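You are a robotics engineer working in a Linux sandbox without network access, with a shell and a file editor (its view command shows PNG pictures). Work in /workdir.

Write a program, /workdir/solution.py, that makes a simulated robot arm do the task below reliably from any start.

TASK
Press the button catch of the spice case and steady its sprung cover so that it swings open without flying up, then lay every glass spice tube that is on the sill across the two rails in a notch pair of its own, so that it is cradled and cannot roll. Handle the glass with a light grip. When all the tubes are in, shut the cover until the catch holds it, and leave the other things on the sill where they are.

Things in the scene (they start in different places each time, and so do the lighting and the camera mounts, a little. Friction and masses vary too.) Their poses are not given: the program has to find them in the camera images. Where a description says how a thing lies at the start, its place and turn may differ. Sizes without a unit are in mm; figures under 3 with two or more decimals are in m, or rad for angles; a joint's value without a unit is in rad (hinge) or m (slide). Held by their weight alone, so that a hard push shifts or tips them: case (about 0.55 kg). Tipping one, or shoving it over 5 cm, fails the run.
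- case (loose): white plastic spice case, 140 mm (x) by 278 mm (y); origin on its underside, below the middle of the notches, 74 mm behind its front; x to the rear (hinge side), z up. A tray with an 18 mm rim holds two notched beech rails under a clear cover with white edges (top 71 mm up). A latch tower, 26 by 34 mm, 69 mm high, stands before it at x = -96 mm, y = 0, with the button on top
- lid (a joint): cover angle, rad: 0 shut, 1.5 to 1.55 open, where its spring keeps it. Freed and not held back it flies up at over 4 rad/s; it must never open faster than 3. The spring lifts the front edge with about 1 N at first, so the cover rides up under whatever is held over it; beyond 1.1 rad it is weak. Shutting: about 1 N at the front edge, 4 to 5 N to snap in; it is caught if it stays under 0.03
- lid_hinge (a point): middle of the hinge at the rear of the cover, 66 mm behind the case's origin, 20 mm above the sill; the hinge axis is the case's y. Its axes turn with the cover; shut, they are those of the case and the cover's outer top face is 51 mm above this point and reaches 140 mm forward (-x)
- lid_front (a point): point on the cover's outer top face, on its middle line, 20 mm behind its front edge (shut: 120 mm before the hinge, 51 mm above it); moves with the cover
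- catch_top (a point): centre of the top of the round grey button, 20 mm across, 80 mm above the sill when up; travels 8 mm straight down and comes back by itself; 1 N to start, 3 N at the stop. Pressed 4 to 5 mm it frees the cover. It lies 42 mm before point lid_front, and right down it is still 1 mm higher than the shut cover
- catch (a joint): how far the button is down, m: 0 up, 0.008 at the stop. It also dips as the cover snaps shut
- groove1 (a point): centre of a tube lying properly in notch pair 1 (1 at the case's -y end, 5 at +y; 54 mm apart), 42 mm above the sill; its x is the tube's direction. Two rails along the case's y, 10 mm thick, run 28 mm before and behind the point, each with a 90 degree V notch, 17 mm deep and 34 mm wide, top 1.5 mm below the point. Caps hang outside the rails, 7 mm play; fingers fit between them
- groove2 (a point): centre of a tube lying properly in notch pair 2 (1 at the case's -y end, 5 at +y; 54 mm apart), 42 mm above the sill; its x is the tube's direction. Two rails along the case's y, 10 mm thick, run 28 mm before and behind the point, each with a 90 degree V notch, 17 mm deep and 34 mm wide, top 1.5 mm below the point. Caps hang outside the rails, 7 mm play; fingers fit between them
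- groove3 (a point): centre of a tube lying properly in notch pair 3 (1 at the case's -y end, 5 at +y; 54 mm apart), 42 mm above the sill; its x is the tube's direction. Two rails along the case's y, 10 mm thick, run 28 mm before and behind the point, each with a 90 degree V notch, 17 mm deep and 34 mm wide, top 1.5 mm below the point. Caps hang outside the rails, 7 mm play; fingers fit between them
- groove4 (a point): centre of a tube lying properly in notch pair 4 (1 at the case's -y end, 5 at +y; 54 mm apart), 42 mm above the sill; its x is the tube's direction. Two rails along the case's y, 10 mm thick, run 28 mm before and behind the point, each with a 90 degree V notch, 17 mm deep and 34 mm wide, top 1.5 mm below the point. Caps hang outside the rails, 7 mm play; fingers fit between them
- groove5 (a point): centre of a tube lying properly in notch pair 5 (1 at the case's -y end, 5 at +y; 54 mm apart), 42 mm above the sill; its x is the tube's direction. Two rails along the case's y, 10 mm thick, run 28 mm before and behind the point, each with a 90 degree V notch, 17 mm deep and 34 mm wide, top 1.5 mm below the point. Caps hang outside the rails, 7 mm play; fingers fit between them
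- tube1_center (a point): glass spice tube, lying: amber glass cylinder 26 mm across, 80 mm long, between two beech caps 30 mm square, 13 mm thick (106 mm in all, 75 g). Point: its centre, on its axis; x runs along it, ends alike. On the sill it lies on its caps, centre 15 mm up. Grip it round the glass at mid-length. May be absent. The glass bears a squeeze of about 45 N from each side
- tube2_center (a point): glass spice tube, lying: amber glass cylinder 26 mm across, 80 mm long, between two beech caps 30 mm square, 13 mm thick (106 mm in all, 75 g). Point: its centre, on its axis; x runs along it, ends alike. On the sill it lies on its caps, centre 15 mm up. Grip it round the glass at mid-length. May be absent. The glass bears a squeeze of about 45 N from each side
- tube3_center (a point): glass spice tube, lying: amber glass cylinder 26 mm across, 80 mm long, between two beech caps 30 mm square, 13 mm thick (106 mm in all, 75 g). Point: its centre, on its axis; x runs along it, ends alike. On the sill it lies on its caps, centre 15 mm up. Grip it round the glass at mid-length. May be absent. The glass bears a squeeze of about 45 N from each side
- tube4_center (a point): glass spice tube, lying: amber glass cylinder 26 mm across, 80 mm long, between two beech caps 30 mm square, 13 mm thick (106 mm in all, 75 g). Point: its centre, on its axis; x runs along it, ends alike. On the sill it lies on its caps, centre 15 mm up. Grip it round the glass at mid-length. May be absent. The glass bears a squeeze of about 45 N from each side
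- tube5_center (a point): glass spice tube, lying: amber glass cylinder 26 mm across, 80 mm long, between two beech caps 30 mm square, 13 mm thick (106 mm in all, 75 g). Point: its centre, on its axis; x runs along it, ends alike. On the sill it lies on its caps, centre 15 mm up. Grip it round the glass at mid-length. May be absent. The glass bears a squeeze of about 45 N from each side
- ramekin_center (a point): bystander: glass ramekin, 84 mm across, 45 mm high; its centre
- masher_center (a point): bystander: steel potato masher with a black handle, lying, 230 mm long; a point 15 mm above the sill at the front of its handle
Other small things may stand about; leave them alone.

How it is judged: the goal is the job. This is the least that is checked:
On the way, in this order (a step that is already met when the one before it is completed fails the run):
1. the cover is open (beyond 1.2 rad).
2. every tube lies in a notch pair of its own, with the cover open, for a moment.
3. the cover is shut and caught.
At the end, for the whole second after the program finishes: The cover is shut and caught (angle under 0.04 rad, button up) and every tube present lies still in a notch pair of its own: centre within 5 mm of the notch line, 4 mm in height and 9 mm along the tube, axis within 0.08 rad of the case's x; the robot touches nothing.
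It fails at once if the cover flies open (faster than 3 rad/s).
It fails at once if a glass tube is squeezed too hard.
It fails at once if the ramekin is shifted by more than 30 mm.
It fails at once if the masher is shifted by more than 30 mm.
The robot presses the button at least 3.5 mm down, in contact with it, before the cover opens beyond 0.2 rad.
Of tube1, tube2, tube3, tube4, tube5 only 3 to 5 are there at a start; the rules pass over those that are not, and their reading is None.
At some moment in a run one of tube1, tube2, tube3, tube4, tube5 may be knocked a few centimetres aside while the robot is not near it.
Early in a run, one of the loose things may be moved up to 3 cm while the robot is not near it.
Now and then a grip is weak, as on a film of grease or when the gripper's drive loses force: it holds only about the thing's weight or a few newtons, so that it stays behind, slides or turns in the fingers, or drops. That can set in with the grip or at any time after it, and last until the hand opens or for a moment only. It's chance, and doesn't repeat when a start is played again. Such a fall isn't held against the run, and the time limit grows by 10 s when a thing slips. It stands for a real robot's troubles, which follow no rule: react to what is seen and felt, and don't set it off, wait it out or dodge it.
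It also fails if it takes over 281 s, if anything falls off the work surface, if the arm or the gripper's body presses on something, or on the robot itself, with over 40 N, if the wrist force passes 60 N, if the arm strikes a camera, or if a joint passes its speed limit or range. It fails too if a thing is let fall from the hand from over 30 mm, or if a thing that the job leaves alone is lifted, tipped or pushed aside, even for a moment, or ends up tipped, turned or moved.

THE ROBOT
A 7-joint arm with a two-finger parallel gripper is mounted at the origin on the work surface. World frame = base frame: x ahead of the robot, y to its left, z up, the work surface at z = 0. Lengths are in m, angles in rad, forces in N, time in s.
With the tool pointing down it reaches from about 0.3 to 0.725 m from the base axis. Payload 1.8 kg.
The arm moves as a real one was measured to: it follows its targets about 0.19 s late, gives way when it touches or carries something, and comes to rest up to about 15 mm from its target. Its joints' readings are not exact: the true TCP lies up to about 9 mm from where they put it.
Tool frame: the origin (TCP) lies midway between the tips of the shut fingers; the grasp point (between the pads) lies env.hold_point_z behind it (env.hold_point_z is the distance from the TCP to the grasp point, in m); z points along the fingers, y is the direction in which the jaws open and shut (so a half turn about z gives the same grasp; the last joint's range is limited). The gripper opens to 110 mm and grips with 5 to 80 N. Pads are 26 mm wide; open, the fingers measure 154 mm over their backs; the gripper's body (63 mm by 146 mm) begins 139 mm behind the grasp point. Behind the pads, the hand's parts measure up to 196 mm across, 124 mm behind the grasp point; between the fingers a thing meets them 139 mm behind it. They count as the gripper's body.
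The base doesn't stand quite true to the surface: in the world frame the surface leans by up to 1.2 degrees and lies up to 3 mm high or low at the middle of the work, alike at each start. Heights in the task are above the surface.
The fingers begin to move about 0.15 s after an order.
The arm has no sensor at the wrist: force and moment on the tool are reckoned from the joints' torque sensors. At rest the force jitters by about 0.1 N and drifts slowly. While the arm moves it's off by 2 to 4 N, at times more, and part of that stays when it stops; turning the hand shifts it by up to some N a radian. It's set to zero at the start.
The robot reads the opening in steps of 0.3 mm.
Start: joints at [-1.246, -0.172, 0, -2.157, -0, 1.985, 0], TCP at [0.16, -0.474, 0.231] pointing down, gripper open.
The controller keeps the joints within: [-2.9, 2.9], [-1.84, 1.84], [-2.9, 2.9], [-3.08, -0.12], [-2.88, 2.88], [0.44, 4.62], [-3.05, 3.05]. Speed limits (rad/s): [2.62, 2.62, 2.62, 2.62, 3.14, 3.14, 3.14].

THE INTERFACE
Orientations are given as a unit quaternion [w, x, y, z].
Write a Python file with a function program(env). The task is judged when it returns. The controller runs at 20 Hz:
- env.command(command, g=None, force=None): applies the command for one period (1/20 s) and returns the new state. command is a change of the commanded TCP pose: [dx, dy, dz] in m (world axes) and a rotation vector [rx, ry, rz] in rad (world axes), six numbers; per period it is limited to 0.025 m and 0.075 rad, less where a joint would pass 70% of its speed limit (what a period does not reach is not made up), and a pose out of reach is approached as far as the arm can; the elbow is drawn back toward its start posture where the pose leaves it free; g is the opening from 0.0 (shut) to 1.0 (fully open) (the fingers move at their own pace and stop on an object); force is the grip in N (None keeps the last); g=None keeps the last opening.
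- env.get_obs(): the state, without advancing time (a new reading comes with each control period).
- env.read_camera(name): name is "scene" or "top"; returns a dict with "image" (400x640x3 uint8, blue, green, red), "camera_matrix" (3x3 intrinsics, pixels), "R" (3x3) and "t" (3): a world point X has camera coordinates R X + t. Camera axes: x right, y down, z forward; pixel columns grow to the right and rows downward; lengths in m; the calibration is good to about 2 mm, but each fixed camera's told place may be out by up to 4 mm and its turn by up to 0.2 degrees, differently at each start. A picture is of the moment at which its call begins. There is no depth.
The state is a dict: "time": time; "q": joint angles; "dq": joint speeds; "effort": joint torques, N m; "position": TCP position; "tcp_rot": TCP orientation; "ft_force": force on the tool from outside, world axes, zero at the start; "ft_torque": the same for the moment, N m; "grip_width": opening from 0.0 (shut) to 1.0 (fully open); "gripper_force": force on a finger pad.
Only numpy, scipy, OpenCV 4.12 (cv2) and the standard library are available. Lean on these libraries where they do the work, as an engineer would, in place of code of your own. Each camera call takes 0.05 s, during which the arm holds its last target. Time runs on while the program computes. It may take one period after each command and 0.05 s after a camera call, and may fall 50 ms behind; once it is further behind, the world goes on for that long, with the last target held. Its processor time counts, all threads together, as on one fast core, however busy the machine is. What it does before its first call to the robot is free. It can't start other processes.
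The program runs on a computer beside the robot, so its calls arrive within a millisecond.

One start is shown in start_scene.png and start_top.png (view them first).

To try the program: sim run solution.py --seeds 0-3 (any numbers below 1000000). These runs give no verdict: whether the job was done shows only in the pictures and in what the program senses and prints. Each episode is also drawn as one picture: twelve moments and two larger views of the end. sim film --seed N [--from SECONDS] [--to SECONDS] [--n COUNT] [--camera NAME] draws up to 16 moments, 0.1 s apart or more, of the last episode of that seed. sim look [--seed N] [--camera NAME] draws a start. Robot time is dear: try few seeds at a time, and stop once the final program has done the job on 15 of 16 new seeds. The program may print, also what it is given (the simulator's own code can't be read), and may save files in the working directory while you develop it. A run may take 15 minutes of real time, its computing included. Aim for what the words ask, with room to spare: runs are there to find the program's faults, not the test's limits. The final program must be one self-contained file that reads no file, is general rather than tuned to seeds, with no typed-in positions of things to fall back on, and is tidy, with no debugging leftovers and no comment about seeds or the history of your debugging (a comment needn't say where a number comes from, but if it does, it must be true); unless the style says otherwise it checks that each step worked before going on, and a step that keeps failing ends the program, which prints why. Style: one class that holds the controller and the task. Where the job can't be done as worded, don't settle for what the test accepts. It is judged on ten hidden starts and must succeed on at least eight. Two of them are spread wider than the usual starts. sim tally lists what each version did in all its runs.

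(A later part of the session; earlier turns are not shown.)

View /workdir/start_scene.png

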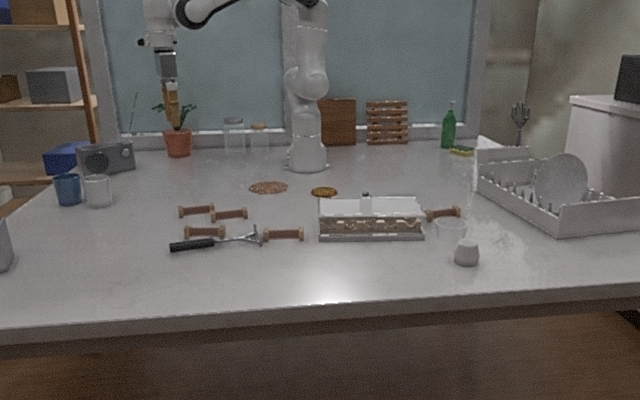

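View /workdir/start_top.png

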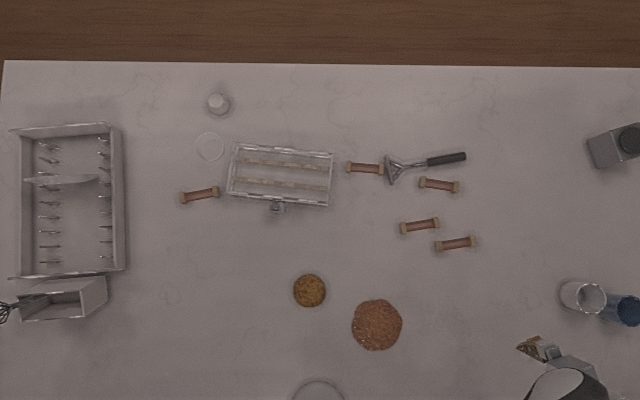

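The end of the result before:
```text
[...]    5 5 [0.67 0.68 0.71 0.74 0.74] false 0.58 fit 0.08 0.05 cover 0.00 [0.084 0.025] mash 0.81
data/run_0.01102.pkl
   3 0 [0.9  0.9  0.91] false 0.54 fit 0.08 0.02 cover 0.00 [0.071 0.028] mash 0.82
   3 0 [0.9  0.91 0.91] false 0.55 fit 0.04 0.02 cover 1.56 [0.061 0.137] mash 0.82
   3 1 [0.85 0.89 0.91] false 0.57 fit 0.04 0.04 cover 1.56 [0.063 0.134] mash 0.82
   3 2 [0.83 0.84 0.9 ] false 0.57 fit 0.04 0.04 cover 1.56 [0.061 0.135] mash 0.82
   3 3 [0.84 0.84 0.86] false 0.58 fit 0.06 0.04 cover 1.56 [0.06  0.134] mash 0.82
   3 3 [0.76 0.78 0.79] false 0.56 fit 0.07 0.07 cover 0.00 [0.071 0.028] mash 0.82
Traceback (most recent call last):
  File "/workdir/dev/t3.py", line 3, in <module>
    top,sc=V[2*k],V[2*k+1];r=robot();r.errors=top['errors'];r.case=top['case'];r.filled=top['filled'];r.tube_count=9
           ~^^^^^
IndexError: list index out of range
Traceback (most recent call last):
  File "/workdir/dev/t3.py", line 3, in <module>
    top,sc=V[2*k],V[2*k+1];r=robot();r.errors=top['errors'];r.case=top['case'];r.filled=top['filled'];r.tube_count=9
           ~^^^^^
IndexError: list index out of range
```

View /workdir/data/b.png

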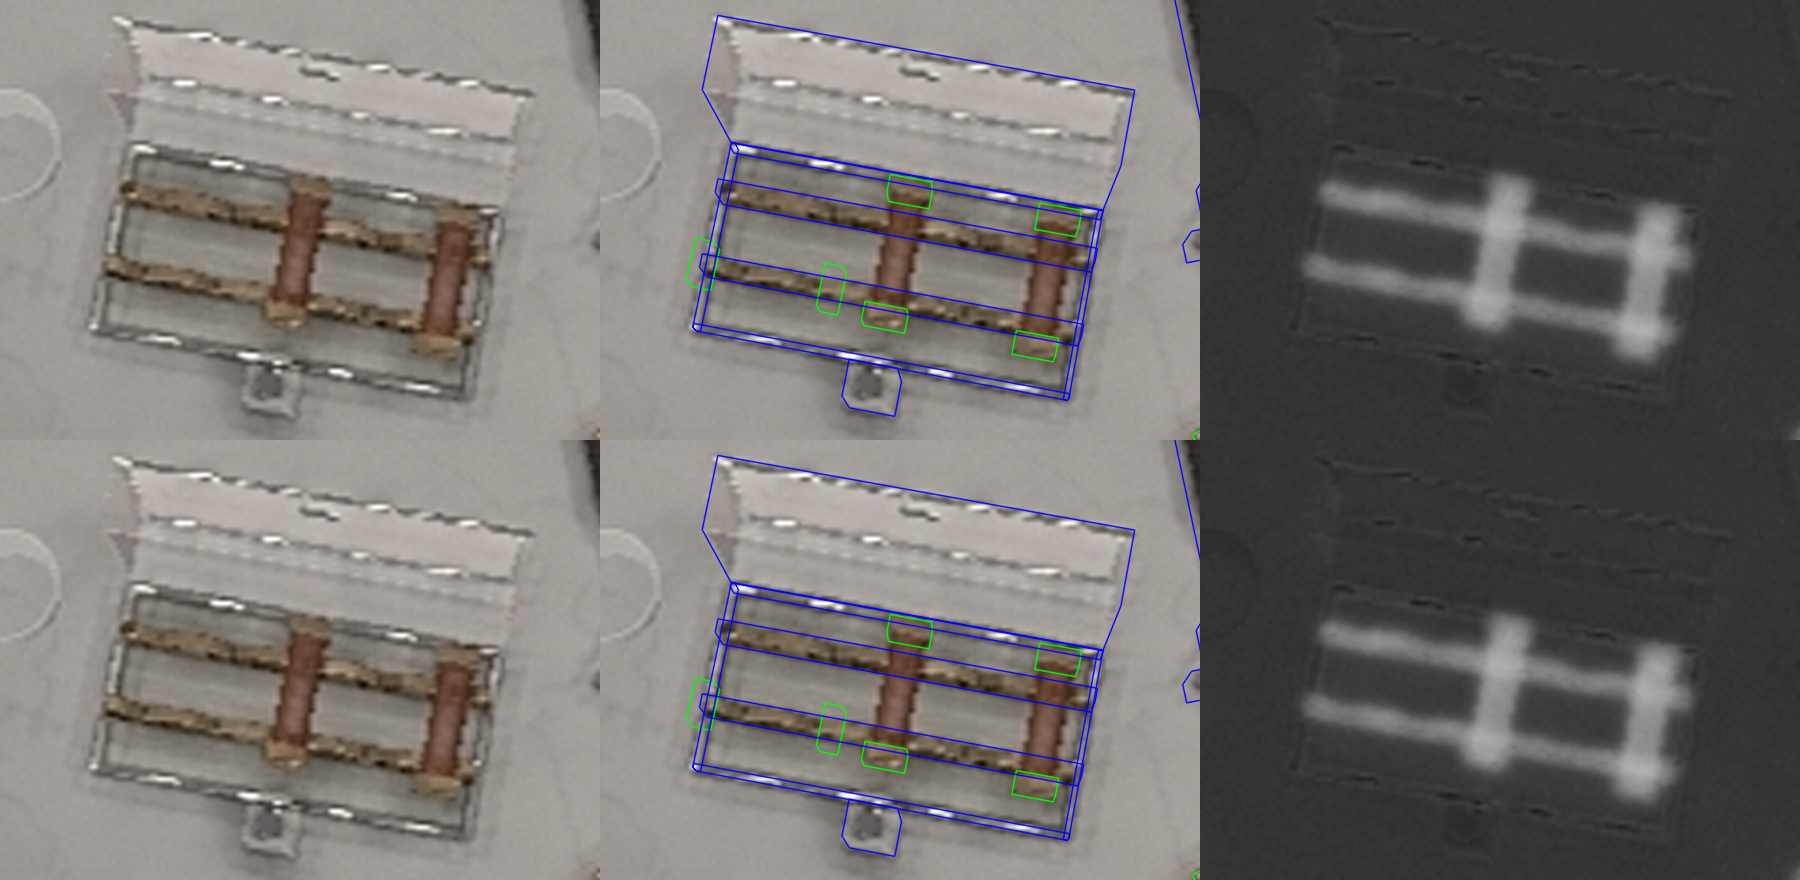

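```bash
cd /workdir && cp solution.py dev/v14.py && PYTHONPATH=dev python3 - <<'E'
from ed import *
rep("""        tubes = []
        for score, x, y, heading in self.search([warm, dark], (.015, .1), pattern, amber,
                                                np.arange(-18, 18) * np.pi / 36):
""","""        found = self.search([warm, dark], (.015, .1), pattern, amber, np.arange(-18, 18) * np.pi / 36)
        # Tubes stand out less between the rails, so they are believed sooner where they were laid.
        for index in self.filled:
            place = self.raised(view, to_sill(self.case, (0, GROOVES_Y[index], GROOVE_Z)), z)
            there = np.linalg.norm(found[:, 1:3] - place[:2], axis=1) < .012
            found[there & (abs(half_turn_wrap(found[:, 3] - self.case[3])) < .15), 0] += .1
        tubes = []
        for score, x, y, heading in found[np.argsort(-found[:, 0])]:
""")
rep("""        warm, dark = (self.plan_view(view, c, CAP_HALF + .005) for c in (view.warm, view.dark))
""","""        z = CAP_HALF + .005
        warm, dark = (self.plan_view(view, channel, z) for channel in (view.warm, view.dark))
""")
rep("tube = np.array([x, y, CAP_HALF + .005, heading, 0, 0])","tube = np.array([x, y, z, heading, 0, 0])")
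rep('''"""Rough pose of the case from its two rails; its front is taken to face the robot."""''',
'''"""Place the case roughly by its two rails, if they are plain; its front faces the robot."""''')
rep("""        if not len(found) or found[0, 0] < .65:
            raise RuntimeError('the case is not to be seen')
        _, x, y, heading = found[0]
        return np.array([x + RAIL_X * np.cos(heading), y + RAIL_X * np.sin(heading), 0,
                         heading, 0, 0])
""","""        if len(found) and found[0, 0] > .65:
            _, x, y, heading = found[0]
            self.case = np.array([x + RAIL_X * np.cos(heading), y + RAIL_X * np.sin(heading), 0,
                                  heading, 0, 0])
        elif self.case is None:
            raise RuntimeError('the case is not to be seen')
""")
rep("""        if not self.filled:
            self.case = self.find_case(top)""","""        if not self.filled:
            self.find_case(top)""")
rep("""            self.case = self.find_case(top)
            self.fit_case""","""            self.find_case(top)
            self.fit_case""")
rep("""        proper = (abs(x) < .0065 and abs(y - GROOVES_Y[index]) < .0045
""","""        # The notches centre a tube; the allowance in y is for the error in the case's own place.
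        proper = (abs(x) < .0065 and abs(y - GROOVES_Y[index]) < .007
""")
save()
E
export OMP_NUM_THREADS=1; sed -i 's/r.tube_count=9;L.clear/r.tube_count=9;L.clear/' dev/t9.py; python3 dev/t9.py 2>&1 | tail -110; cat dev/t1.py | head -30
```

```text
   3 0 [0.88 0.89 0.89] false 0.55 fit 0.06 0.02 cover 0.00 [0.091 0.03 ] mash 0.82
   3 0 [0.88 0.89 0.89] false 0.64 fit 0.03 0.01 cover 1.56 [0.064 0.147] mash 0.82
   3 1 [0.79 0.88 0.88] false 0.61 fit 0.03 0.03 cover 1.56 [0.066 0.148] mash 0.82
   3 1 [0.77 0.88 0.89] false 0.57 fit 0.04 0.04 cover 1.56 [0.067 0.145] mash 0.82
   3 1 [0.87 0.88 0.88] false 0.59 fit 0.03 0.03 cover 1.56 [0.067 0.155] mash 0.82
   3 2 [0.78 0.87 0.88] false 0.60 fit 0.05 0.04 cover 1.56 [0.07  0.156] mash 0.82
   3 2 [0.78 0.89 0.89] false 0.56 fit 0.06 0.03 cover 1.56 [0.07  0.157] mash 0.82
   3 2 [0.88 0.88 0.89] false 0.60 fit 0.06 0.04 cover 1.56 [0.071 0.156] mash 0.82
   3 3 [0.81 0.88 0.89] false 0.56 fit 0.05 0.03 cover 1.56 [0.069 0.157] mash 0.82
   3 3 [0.8  0.84 0.84] false 0.50 fit 0.09 0.04 cover 0.00 [0.09  0.029] mash 0.82
data/run_0.00131.pkl
   5 0 [0.85 0.87 0.88 0.88 0.88] false 0.58 fit 0.14 0.02 cover 0.00 [0.077 0.027] mash 0.79
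   5 0 [0.85 0.87 0.88 0.88 0.89] false 0.58 fit 0.06 0.02 cover 1.56 [0.058 0.152] mash 0.79
   5 1 [0.76 0.85 0.87 0.88 0.88] false 0.58 fit 0.04 0.03 cover 1.56 [0.059 0.152] mash 0.79
   5 2 [0.81 0.85 0.86 0.87 0.88] false 0.58 fit 0.06 0.03 cover 1.56 [0.061 0.153] mash 0.79
   5 3 [0.79 0.85 0.86 0.87 0.9 ] false 0.59 fit 0.05 0.03 cover 1.56 [0.061 0.153] mash 0.79
   5 4 [0.75 0.84 0.85 0.89 0.9 ] false 0.60 fit 0.06 0.04 cover 1.56 [0.06  0.152] mash 0.79
   5 5 [0.74 0.84 0.84 0.89 0.89] false 0.62 fit 0.07 0.04 cover 1.56 [0.062 0.15 ] mash 0.81
   5 5 [0.77 0.78 0.81 0.84 0.84] false 0.58 fit 0.08 0.05 cover 0.00 [0.084 0.025] mash 0.81
data/run_0.00315.pkl
   5 0 [0.89 0.91 0.92 0.92 0.92] false 0.58 fit 0.06 0.02 cover 0.00 [0.101 0.028] mash 0.75
   5 0 [0.89 0.91 0.92 0.92 0.92] false 0.62 fit 0.03 0.02 cover 1.54 [0.064 0.122] mash 0.76
   5 1 [0.87 0.89 0.91 0.91 0.92] false 0.59 fit 0.04 0.05 cover 1.54 [0.064 0.124] mash 0.76
   5 1 [0.88 0.91 0.91 0.92 0.97] false 0.59 fit 0.04 0.05 cover 1.54 [0.064 0.124] mash 0.76
   5 2 [0.88 0.88 0.91 0.91 0.98] false 0.59 fit 0.05 0.05 cover 1.54 [0.071 0.126] mash 0.76
   5 3 [0.87 0.89 0.91 0.97 0.98] false 0.57 fit 0.06 0.05 cover 1.54 [0.07  0.126] mash 0.75
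   5 4 [0.84 0.89 0.95 0.97 0.97] false 0.60 fit 0.07 0.05 cover 1.54 [0.071 0.126] mash 0.76
   5 5 [0.86 0.94 0.95 0.95 0.96] false 0.61 fit 0.08 0.05 cover 1.54 [0.071 0.124] mash 0.76
   5 5 [0.86 0.87 0.89 0.89 0.91] false 0.56 fit 0.09 0.07 cover 0.00 [0.106 0.027] mash 0.76
data/run_0.00350.pkl
   4 0 [0.85 0.87 0.88 0.88] false 0.54 fit 0.08 0.04 cover 0.00 [0.081 0.05 ] mash 0.83
   4 0 [0.85 0.88 0.88 0.89] false 0.54 fit 0.08 0.03 cover 0.00 [0.08  0.026] mash 0.82
   4 0 [0.87 0.87 0.87 0.88] false 0.53 fit 0.03 0.03 cover 1.56 [0.057 0.15 ] mash 0.83
   4 1 [0.84 0.87 0.88 0.89] false 0.55 fit 0.04 0.05 cover 1.56 [0.056 0.151] mash 0.83
   4 2 [0.85 0.87 0.88 0.94] false 0.57 fit 0.05 0.05 cover 1.56 [0.06  0.149] mash 0.83
   4 3 [0.86 0.87 0.94 0.94] false 0.58 fit 0.06 0.05 cover 1.56 [0.06  0.152] mash 0.84
   4 4 [0.83 0.93 0.94 0.96] false 0.62 fit 0.08 0.07 cover 1.56 [0.06  0.151] mash 0.83
   4 4 [0.88 0.88 0.89 0.92] false 0.55 fit 0.11 0.08 cover 0.00 [0.082 0.029] mash 0.83
data/run_0.00993.pkl
   5 0 [0.88 0.88 0.89 0.9  0.9 ] false 0.57 fit 0.07 0.03 cover 0.00 [0.094 0.045] mash 0.84
   5 0 [0.88 0.88 0.89 0.89 0.9 ] false 0.57 fit 0.07 0.02 cover 0.00 [0.095 0.029] mash 0.84
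   5 0 [0.88 0.89 0.89 0.9  0.9 ] false 0.56 fit 0.04 0.03 cover 1.56 [0.059 0.152] mash 0.84
   5 1 [0.86 0.88 0.88 0.89 0.9 ] false 0.59 fit 0.05 0.08 cover 1.56 [0.06 0.15] mash 0.84
   5 2 [0.86 0.88 0.89 0.89 0.97] false 0.60 fit 0.06 0.07 cover 1.56 [0.059 0.15 ] mash 0.84
   5 3 [0.88 0.88 0.88 0.96 0.98] false 0.59 fit 0.07 0.08 cover 1.56 [0.06  0.149] mash 0.84
   5 4 [0.83 0.88 0.95 0.97 0.97] false 0.59 fit 0.08 0.08 cover 1.56 [0.06 0.15] mash 0.84
   5 5 [0.87 0.93 0.95 0.95 0.96] false 0.63 fit 0.11 0.08 cover 1.56 [0.06  0.149] mash 0.84
   5 5 [0.89 0.89 0.9  0.91 0.95] false 0.60 fit 0.14 0.10 cover 0.00 [0.08  0.033] mash 0.84
data/run_0.01102.pkl
   3 0 [0.9  0.9  0.91] false 0.54 fit 0.08 0.02 cover 0.00 [0.071 0.028] mash 0.82
   3 0 [0.9  0.91 0.91] false 0.55 fit 0.04 0.02 cover 1.56 [0.061 0.137] mash 0.82
   3 1 [0.85 0.89 0.91] false 0.57 fit 0.04 0.04 cover 1.56 [0.063 0.134] mash 0.82
   3 2 [0.83 0.9  0.94] false 0.57 fit 0.04 0.04 cover 1.56 [0.061 0.135] mash 0.82
   3 3 [0.86 0.94 0.94] false 0.58 fit 0.06 0.04 cover 1.56 [0.06  0.134] mash 0.82
   3 3 [0.86 0.88 0.89] false 0.56 fit 0.07 0.07 cover 0.00 [0.071 0.028] mash 0.82
data/run_0.01156.pkl
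   4 0 [0.79 0.81 0.82 0.83] false 0.55 fit 0.10 0.02 cover 0.00 [0.086 0.045] mash 0.73
   4 0 [0.79 0.81 0.82 0.82] false 0.55 fit 0.10 0.02 cover 0.00 [0.086 0.054] mash 0.71
   4 0 [0.81 0.81 0.82 0.83] false 0.56 fit 0.10 0.02 cover 0.00 [0.09  0.037] mash 0.74
   4 0 [0.81 0.81 0.82 0.82] false 0.56 fit 0.04 0.02 cover 1.56 [0.064 0.141] mash 0.74
   4 1 [0.76 0.81 0.81 0.82] false 0.59 fit 0.04 0.04 cover 1.56 [0.067 0.145] mash 0.74
   4 2 [0.78 0.81 0.81 0.86] false 0.57 fit 0.05 0.03 cover 1.56 [0.065 0.146] mash 0.73
   4 3 [0.79 0.8  0.86 0.89] false 0.57 fit 0.06 0.03 cover 1.56 [0.067 0.144] mash 0.73
   4 4 [0.76 0.86 0.88 0.89] false 0.59 fit 0.07 0.03 cover 1.56 [0.067 0.147] mash 0.73
   4 4 [0.78 0.78 0.78 0.82] false 0.53 fit 0.08 0.05 cover 0.00 [0.086 0.034] mash 0.73
data/run_0.01164.pkl
   5 0 [0.77 0.79 0.79 0.82 0.83] false 0.73 fit 0.05 0.02 cover 0.00 [0.082 0.031] mash 0.84
   5 0 [0.78 0.78 0.79 0.83 0.83] false 0.74 fit 0.02 0.02 cover 1.56 [0.056 0.147] mash 0.84
   5 1 [0.77 0.78 0.79 0.8  0.83] false 0.73 fit 0.03 0.03 cover 1.56 [0.058 0.146] mash 0.84
   6 2 [0.66 0.76 0.77 0.79 0.79 0.89] false 0.73 fit 0.22 0.17 cover 1.56 [0.057 0.146] mash 0.84
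   5 3 [0.79 0.82 0.82 0.86 0.89] false 0.58 fit 0.03 0.03 cover 1.56 [0.057 0.146] mash 0.84
   5 4 [0.75 0.79 0.85 0.88 0.92] false 0.63 fit 0.06 0.03 cover 1.56 [0.057 0.149] mash 0.84
   5 5 [0.78 0.86 0.86 0.87 0.91] false 0.63 fit 0.05 0.03 cover 1.56 [0.059 0.147] mash 0.84
   5 5 [0.77 0.78 0.86 0.86 0.91] false 0.63 fit 0.05 0.03 cover 1.56 [0.059 0.146] mash 0.84
data/run_0.01283.pkl
   4 0 [0.86 0.9  0.9  0.91] false 0.72 fit 0.05 0.01 cover 0.00 [0.082 0.031] mash 0.86
   4 0 [0.87 0.9  0.9  0.91] false 0.59 fit 0.06 0.01 cover 0.00 [0.084 0.032] mash 0.85
   4 0 [0.88 0.9  0.9  0.91] false 0.59 fit 0.03 0.02 cover 1.56 [0.068 0.142] mash 0.86
   4 1 [0.84 0.87 0.9  0.9 ] false 0.59 fit 0.03 0.02 cover 1.56 [0.072 0.146] mash 0.85
   4 2 [0.86 0.87 0.9  0.94] false 0.59 fit 0.04 0.03 cover 1.56 [0.072 0.143] mash 0.85
   4 3 [0.84 0.9  0.94 0.96] false 0.59 fit 0.04 0.02 cover 1.56 [0.071 0.144] mash 0.86
   4 4 [0.84 0.93 0.94 0.95] false 0.61 fit 0.04 0.03 cover 1.56 [0.071 0.144] mash 0.85
   4 4 [0.84 0.87 0.88 0.91] false 0.55 fit 0.06 0.03 cover 0.00 [0.078 0.03 ] mash 0.86
data/run_0.01778.pkl
   5 0 [0.79 0.84 0.86 0.87 0.87] false 0.67 fit 0.10 0.03 cover 0.00 [0.063 0.031] mash 0.80
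   5 0 [0.79 0.84 0.86 0.87 0.87] false 0.67 fit 0.05 0.03 cover 1.54 [0.061 0.136] mash 0.79
   5 1 [0.79 0.8  0.84 0.86 0.87] false 0.67 fit 0.05 0.07 cover 1.54 [0.061 0.135] mash 0.80
   5 2 [0.79 0.79 0.84 0.86 0.9 ] false 0.67 fit 0.06 0.06 cover 1.54 [0.061 0.136] mash 0.79
   5 3 [0.79 0.8  0.84 0.89 0.9 ] false 0.67 fit 0.06 0.07 cover 1.54 [0.061 0.135] mash 0.80
   5 4 [0.81 0.83 0.87 0.89 0.9 ] false 0.68 fit 0.08 0.07 cover 1.54 [0.062 0.134] mash 0.80
   5 4 [0.83 0.86 0.88 0.9  0.92] false 0.67 fit 0.06 0.07 cover 1.54 [0.063 0.143] mash 0.79
   5 4 [0.83 0.86 0.87 0.9  0.93] false 0.64 fit 0.09 0.08 cover 1.54 [0.059 0.14 ] mash 0.79
   5 5 [0.77 0.86 0.87 0.88 0.93] false 0.64 fit 0.11 0.07 cover 1.54 [0.059 0.141] mash 0.81
   5 5 [0.81 0.82 0.83 0.84 0.86] false 0.58 fit 0.14 0.08 cover 0.00 [0.067 0.031] mash 0.81
data/run_0.02250.pkl
   3 0 [0.88 0.89 0.9 ] false 0.55 fit 0.10 0.02 cover 0.00 [0.099 0.033] mash 0.85
   3 0 [0.89 0.89 0.9 ] false 0.63 fit 0.03 0.02 cover 1.56 [0.055 0.141] mash 0.85
   3 1 [0.8  0.89 0.89] false 0.62 fit 0.03 0.04 cover 1.56 [0.054 0.14 ] mash 0.85
   3 2 [0.8  0.89 0.9 ] false 0.62 fit 0.05 0.04 cover 1.56 [0.057 0.142] mash 0.85
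   3 3 [0.84 0.89 0.9 ] false 0.63 fit 0.06 0.04 cover 1.56 [0.058 0.142] mash 0.85
   3 3 [0.8  0.85 0.86] false 0.50 fit 0.07 0.06 cover 0.00 [0.1   0.032] mash 0.85
data/run_0.03022.pkl
   5 0 [0.83 0.83 0.83 0.85 0.86] false 0.56 fit 0.06 0.02 cover 0.00 [0.091 0.036] mash 0.63
   5 0 [0.83 0.83 0.84 0.85 0.86] false 0.57 fit 0.03 0.02 cover 1.56 [0.067 0.145] mash 0.63
   5 0 [0.83 0.83 0.83 0.85 0.85] false 0.57 fit 0.03 0.02 cover 1.56 [0.066 0.145] mash 0.63
   5 1 [0.77 0.83 0.83 0.84 0.85] false 0.57 fit 0.02 0.03 cover 1.56 [0.069 0.143] mash 0.63
   5 2 [0.79 0.83 0.83 0.83 0.87] false 0.56 fit 0.03 0.03 cover 1.56 [0.07 0.14] mash 0.66
   5 3 [0.82 0.83 0.83 0.86 0.89] false 0.56 fit 0.03 0.03 cover 1.56 [0.069 0.141] mash 0.67
   5 4 [0.76 0.83 0.85 0.88 0.92] false 0.58 fit 0.04 0.04 cover 1.56 [0.07  0.141] mash 0.67
   5 4 [0.76 0.83 0.86 0.88 0.92] false 0.57 fit 0.04 0.04 cover 1.56 [0.07  0.141] mash 0.67
from off import *
ims=[];o=SpiceCaseRobot.search;L=[]
def sp(*a):
    f=o(*a);L.append(f);return f
SpiceCaseRobot.search=staticmethod(sp)
of=SpiceCaseRobot.fit;F=[]
def ft(*a,**k):
    x=of(*a,**k);F.append(x[1]);return x
SpiceCaseRobot.fit=ft
sc=SpiceCaseRobot.make_view('scene',cap['scene'])
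for s in range(2,62):
    r=robot();img=cv2.imread(f'data/look/top_{s}.png');L.clear();F.clear();t=time.process_time()
    v=r.make_view('top',[dict(cap['top'][0],image=img)]);r.survey(v,sc);t=time.process_time()-t
    f=L[1];d=np.array([np.hypot(*(f[:,1:3]-u[:2]).T) for u in r.tubes])
    t1=time.process_time();g=[r.plan_grasp(u,1.52) for u in r.tubes];t1=time.process_time()-t1
    print(s,'%.2f %.2f'%(t,t1),'case %.2f mash %.2f'%(L[0][0,0],L[-1][0,0]),len(r.tubes),'min %.2f false %.2f'%(min(f[k<.015,0].max() for k in d),f[d.min(0)>.05,0].max()),'fit %.2f %.2f'%(F[0],max(F[1:])),[round(float(w[1][1]),2) for w in r.walls],[(round(a.room*1e3),a.opening,*a.pose[4:].round(2).tolist()) for a in g if a.merit<.0089])
    r.cover=0;im=draw(r,v,img,1)
    for w,rm in(((.42,-.3),.07),((.62,-.1),.07),((.42,.3),.07),(to_sill(r.case,(-.15,-.2,0))[:2],.085)):cv2.circle(im,r.project(r.projection(v),np.r_[r.free_spot(w,rm),0]).astype(int),int(rm/.0029),(0,0,255) if rm<.08 else (0,255,255))
    im=im[80:330,110:520].copy();cv2.putText(im,str(s),(5,20),0,.7,(0,0,255),2);ims.append(im)
for k in (0,1):cv2.imwrite(f'data/a{k}.png',np.vstack([np.hstack(ims[i:i+5]) for i in range(30*k,30*k+30,5)]))
```

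```bash
cd /workdir && PYTHONPATH=dev python3 - <<'E'
from ed import *
rep("""    # ------------------------------------------------------------------ frames
""","""    def report(self, event):
        print(f"{self.state['time']:.0f} s: {event}")

    # ------------------------------------------------------------------ frames
""")
rep("""        for second, lookout in enumerate(LOOKOUTS):
""","""        places = np.reshape(self.tubes, (-1, 6))[:, :2]
        for second, lookout in enumerate(LOOKOUTS):
""")
rep("""            if len(self.tubes) >= self.tube_count:
                return
""","""            if len(self.tubes) >= self.tube_count:
                if any(np.all(np.linalg.norm(places - t[:2], axis=1) > .015) for t in self.loose):
                    self.report('a loose tube lies in a new place')
                return
""")
rep("""                self.blocked.append(grasp.pose[:2])
""","""                self.report('the fingers met something on the way down')
                self.blocked.append(grasp.pose[:2])
""")
rep("""        if not self.holding():
            self.release()
            return None
""","""        if not self.holding():
            self.report('the fingers did not close on the glass')
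            self.release()
            return None
""")
rep("""        if not self.holding():
            return None
        self.blocked.clear()
""","""        if not self.holding():
            self.report('the tube slipped while being lifted')
            return None
        self.blocked.clear()
""")
between("    def stow(self, held):","    def clear_cover_side",'''    def stow(self, held):
        """Lay the held tube in a free notch pair, or on the sill if it sits badly in the hand."""
        y = GROOVES_Y[next(i for i in GROOVE_ORDER if i not in self.filled)]
        for _ in range(2):
            held = self.inspect(held)
            if not self.holding() or abs(held[0]) > HOLD_SHIFT or abs(held[5]) > HOLD_PITCH:
                break
            self.travel(np.r_[to_sill(self.case, (-.04, y, TRAVEL_Z)), self.case[3], 0, 0])
            if self.lay_down(held, np.r_[to_sill(self.case, (0, y, GROOVE_Z)), self.case[3:]]) < .005:
                self.release()
                return
            self.report('the tube did not go down into its notches')
            self.rise(TRAVEL_Z, .15)
            if not self.holding():
                break
        if self.holding():
            self.report('the tube sits badly in the hand and is put down for a new grip')
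            self.set_aside(held)
        else:
            self.report('the tube slipped from the hand')

''')
rep("""            held = self.pick(self.plan_grasp(tube, 0), False)
""","""            self.report('a tube lies in the way of the cover and is moved first')
            held = self.pick(self.plan_grasp(tube, 0), False)
""")
save()
E
awk 'length>104{print FILENAME": "FNR": "length}' solution.py; python3 -m pyflakes solution.py 2>&1 | head; sim run solution.py --seeds 200-203
```

```text
solution.py: 883: 105
seed 200: ran (134.74 s, 1.59 s of it while the program computed)
  peaks (forces smoothed over 0.04 s; joint_speed as a share of its limit): {'wrist_N': 11.97, 'joint_speed': 0.42}
  printed:
    Done: all 3 tubes lie in notches and the cover is shut.
seed 201: ran (163.47 s, 1.82 s of it while the program computed)
  peaks (forces smoothed over 0.04 s; joint_speed as a share of its limit): {'wrist_N': 10.13, 'joint_speed': 0.42}
  printed:
    27 s: a loose tube lies in a new place
    122 s: the tube slipped while being lifted
    Done: all 4 tubes lie in notches and the cover is shut.
seed 202: ran (187.95 s, 2.6 s of it while the program computed)
  peaks (forces smoothed over 0.04 s; joint_speed as a share of its limit): {'wrist_N': 10.52, 'joint_speed': 0.53}
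  printed:
    45 s: a loose tube lies in a new place
    55 s: the tube slipped while being lifted
    Done: all 5 tubes lie in notches and the cover is shut.
seed 203: ran (150.07 s, 1.52 s of it while the program computed)
  peaks (forces smoothed over 0.04 s; joint_speed as a share of its limit): {'wrist_N': 11.44, 'joint_speed': 0.48}
  printed:
    27 s: a loose tube lies in a new place
    79 s: the tube slipped while being lifted
    Done: all 3 tubes lie in notches and the cover is shut.
seed 200 drawn, picture: /workdir/pics/film_33_200.png
seed 201 drawn, picture: /workdir/pics/film_33_201.png
seed 202 drawn, picture: /workdir/pics/film_33_202.png
seed 203 drawn, picture: /workdir/pics/film_33_203.png
4 run
```

```bash
cd /workdir && cat > dev/ends.py <<'E'
import sys,glob,cv2,numpy as np
rows=[]
for s in sys.argv[1:]:
    f=max(glob.glob(f'pics/film_*_{s}.png'),key=lambda p:int(p.split('_')[1]));im=cv2.imread(f)
    first=cv2.resize(im[:225,:300],(600,450),interpolation=cv2.INTER_CUBIC)
    r=np.hstack([first[100:380],im[675+70:675+350,:600],im[675+100:675+380,600:]]);cv2.putText(r,s,(5,25),0,.8,(0,255,255),2);rows.append(r)
cv2.imwrite('data/ends.png',np.vstack(rows))
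E
python3 dev/ends.py 200 201 202 203; sim tally | tail -8
```

View /workdir/data/ends.png

```text
version 8, dev/trial.py: 3 runs, on seeds 13,18,20; peak wrist force 8 N, highest fall 0 mm, largest shift of a thing to be left alone 0 mm
version 9, dev/trial.py: 3 runs, on seeds 13,33,54; peak wrist force 13 N, highest fall 0 mm, largest shift of a thing to be left alone 1 mm
version 10, dev/trial.py: 4 runs, on seeds 0,5,13,54; peak wrist force 12 N, highest fall 0 mm, largest shift of a thing to be left alone 1 mm
version 11, dev/trialf.py: 1 runs, on seeds 9; peak wrist force 8 N, highest fall 1 mm, largest shift of a thing to be left alone 0 mm
version 12, dev/trialf.py: 1 runs, on seeds 9; peak wrist force 11 N, highest fall 23 mm, largest shift of a thing to be left alone 0 mm
version 13, dev/trial.py: 3 runs, on seeds 61,101-102; peak wrist force 12 N, highest fall 0 mm, largest shift of a thing to be left alone 0 mm
version 14, solution.py: 6 runs, on seeds 100-105; peak wrist force 12 N, highest fall 0 mm, largest shift of a thing to be left alone 0 mm
version 15, solution.py as it stands: 4 runs, on seeds 200-203; peak wrist force 12 N, highest fall 0 mm, largest shift of a thing to be left alone 0 mm
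```

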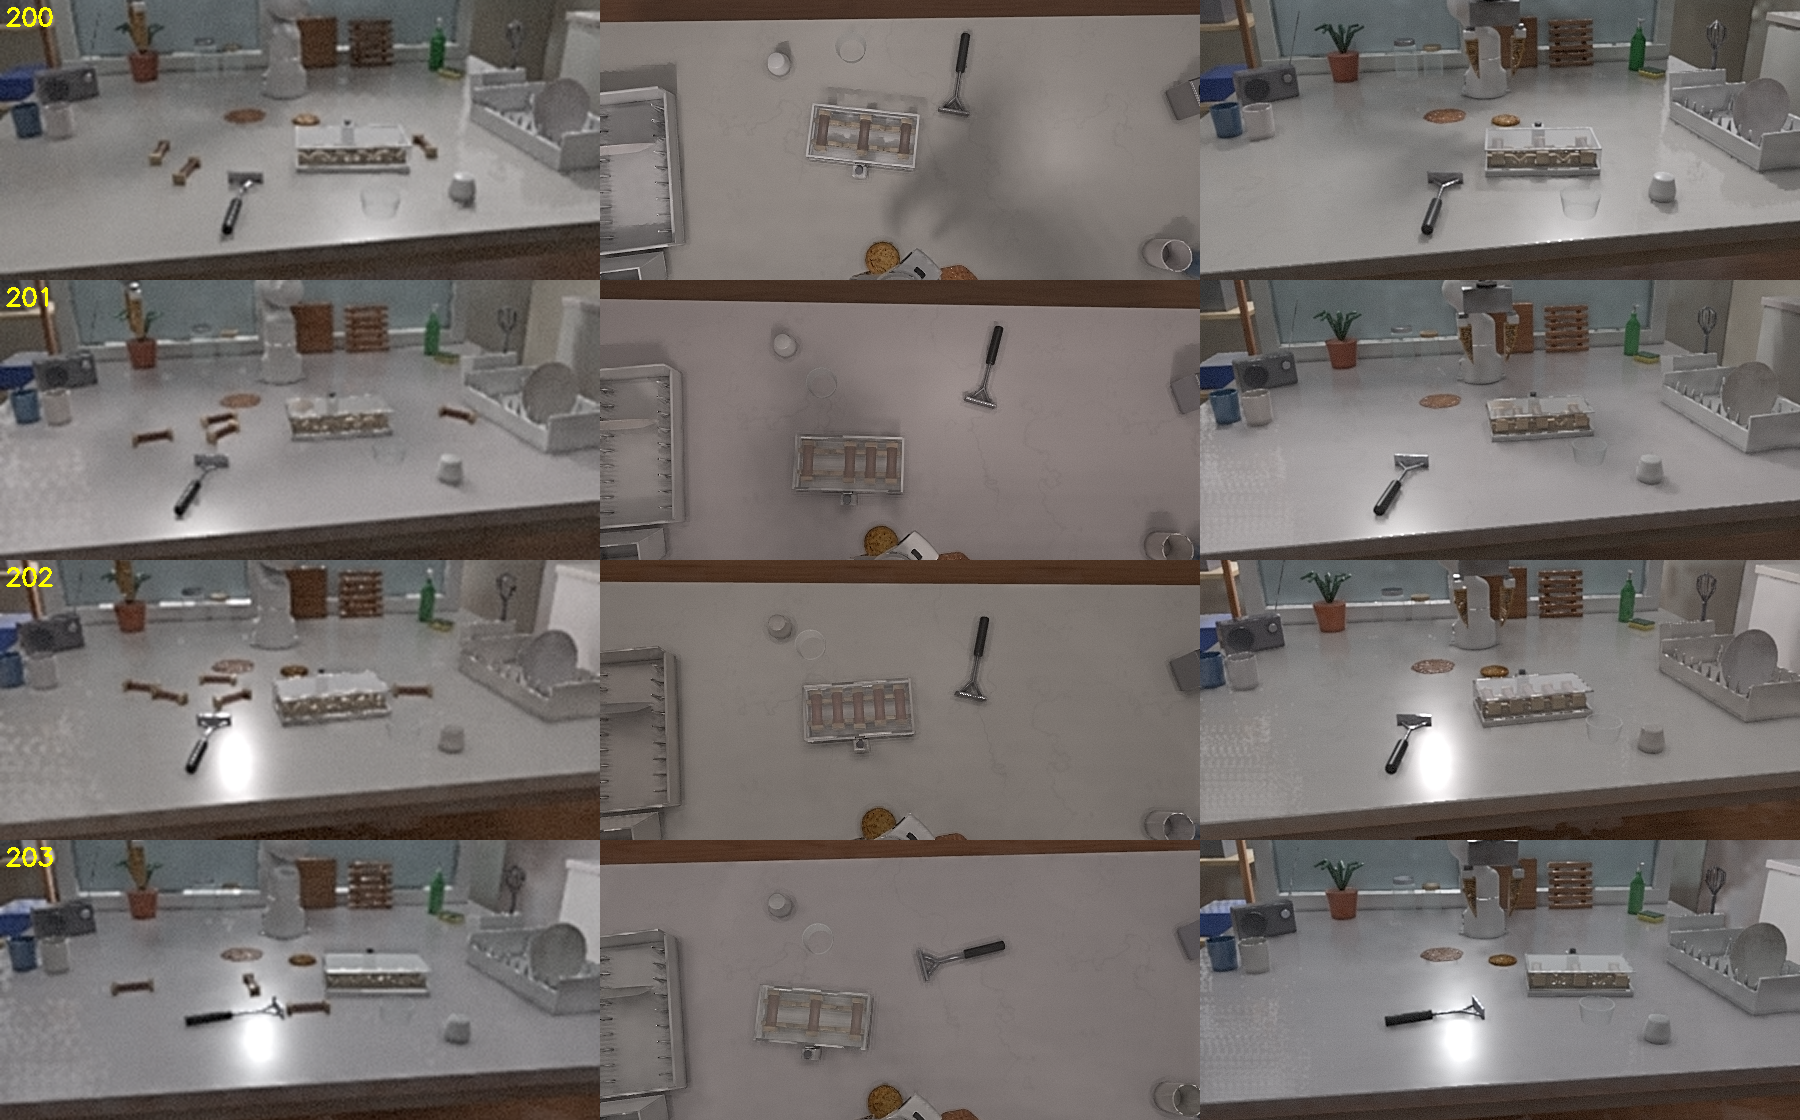

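```bash
cd /workdir && sim run solution.py --seeds 204-207 | grep -v drawn; python3 dev/ends.py 204 205 206 207; sim tally | tail -1
```

View /workdir/data/ends.png

```text
seed 204: ran (176.92 s, 2.22 s of it while the program computed)
  peaks (forces smoothed over 0.04 s; joint_speed as a share of its limit): {'wrist_N': 9.92, 'joint_speed': 0.46}
  printed:
    27 s: a loose tube lies in a new place
    Done: all 5 tubes lie in notches and the cover is shut.
seed 205: ran (131.35 s, 1.4 s of it while the program computed)
  peaks (forces smoothed over 0.04 s; joint_speed as a share of its limit): {'wrist_N': 10.44, 'joint_speed': 0.44}
  printed:
    27 s: a loose tube lies in a new place
    Done: all 3 tubes lie in notches and the cover is shut.
seed 206: ran (154.4 s, 1.7 s of it while the program computed)
  peaks (forces smoothed over 0.04 s; joint_speed as a share of its limit): {'wrist_N': 10.63, 'joint_speed': 0.53}
  printed:
    68 s: a loose tube lies in a new place
    Done: all 4 tubes lie in notches and the cover is shut.
seed 207: ran (181.06 s, 4.96 s of it while the program computed)
  peaks (forces smoothed over 0.04 s; joint_speed as a share of its limit): {'wrist_N': 12.46, 'joint_speed': 0.53}
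  printed:
    52 s: a loose tube lies in a new place
    85 s: the tube slipped while being lifted
    129 s: the tube sits badly in the hand and is put down for a new grip
    139 s: a loose tube lies in a new place
    Done: all 3 tubes lie in notches and the cover is shut.
4 run
version 15, solution.py as it stands: 8 runs, on seeds 200-207; peak wrist force 12 N, highest fall 0 mm, largest shift of a thing to be left alone 0 mm
```

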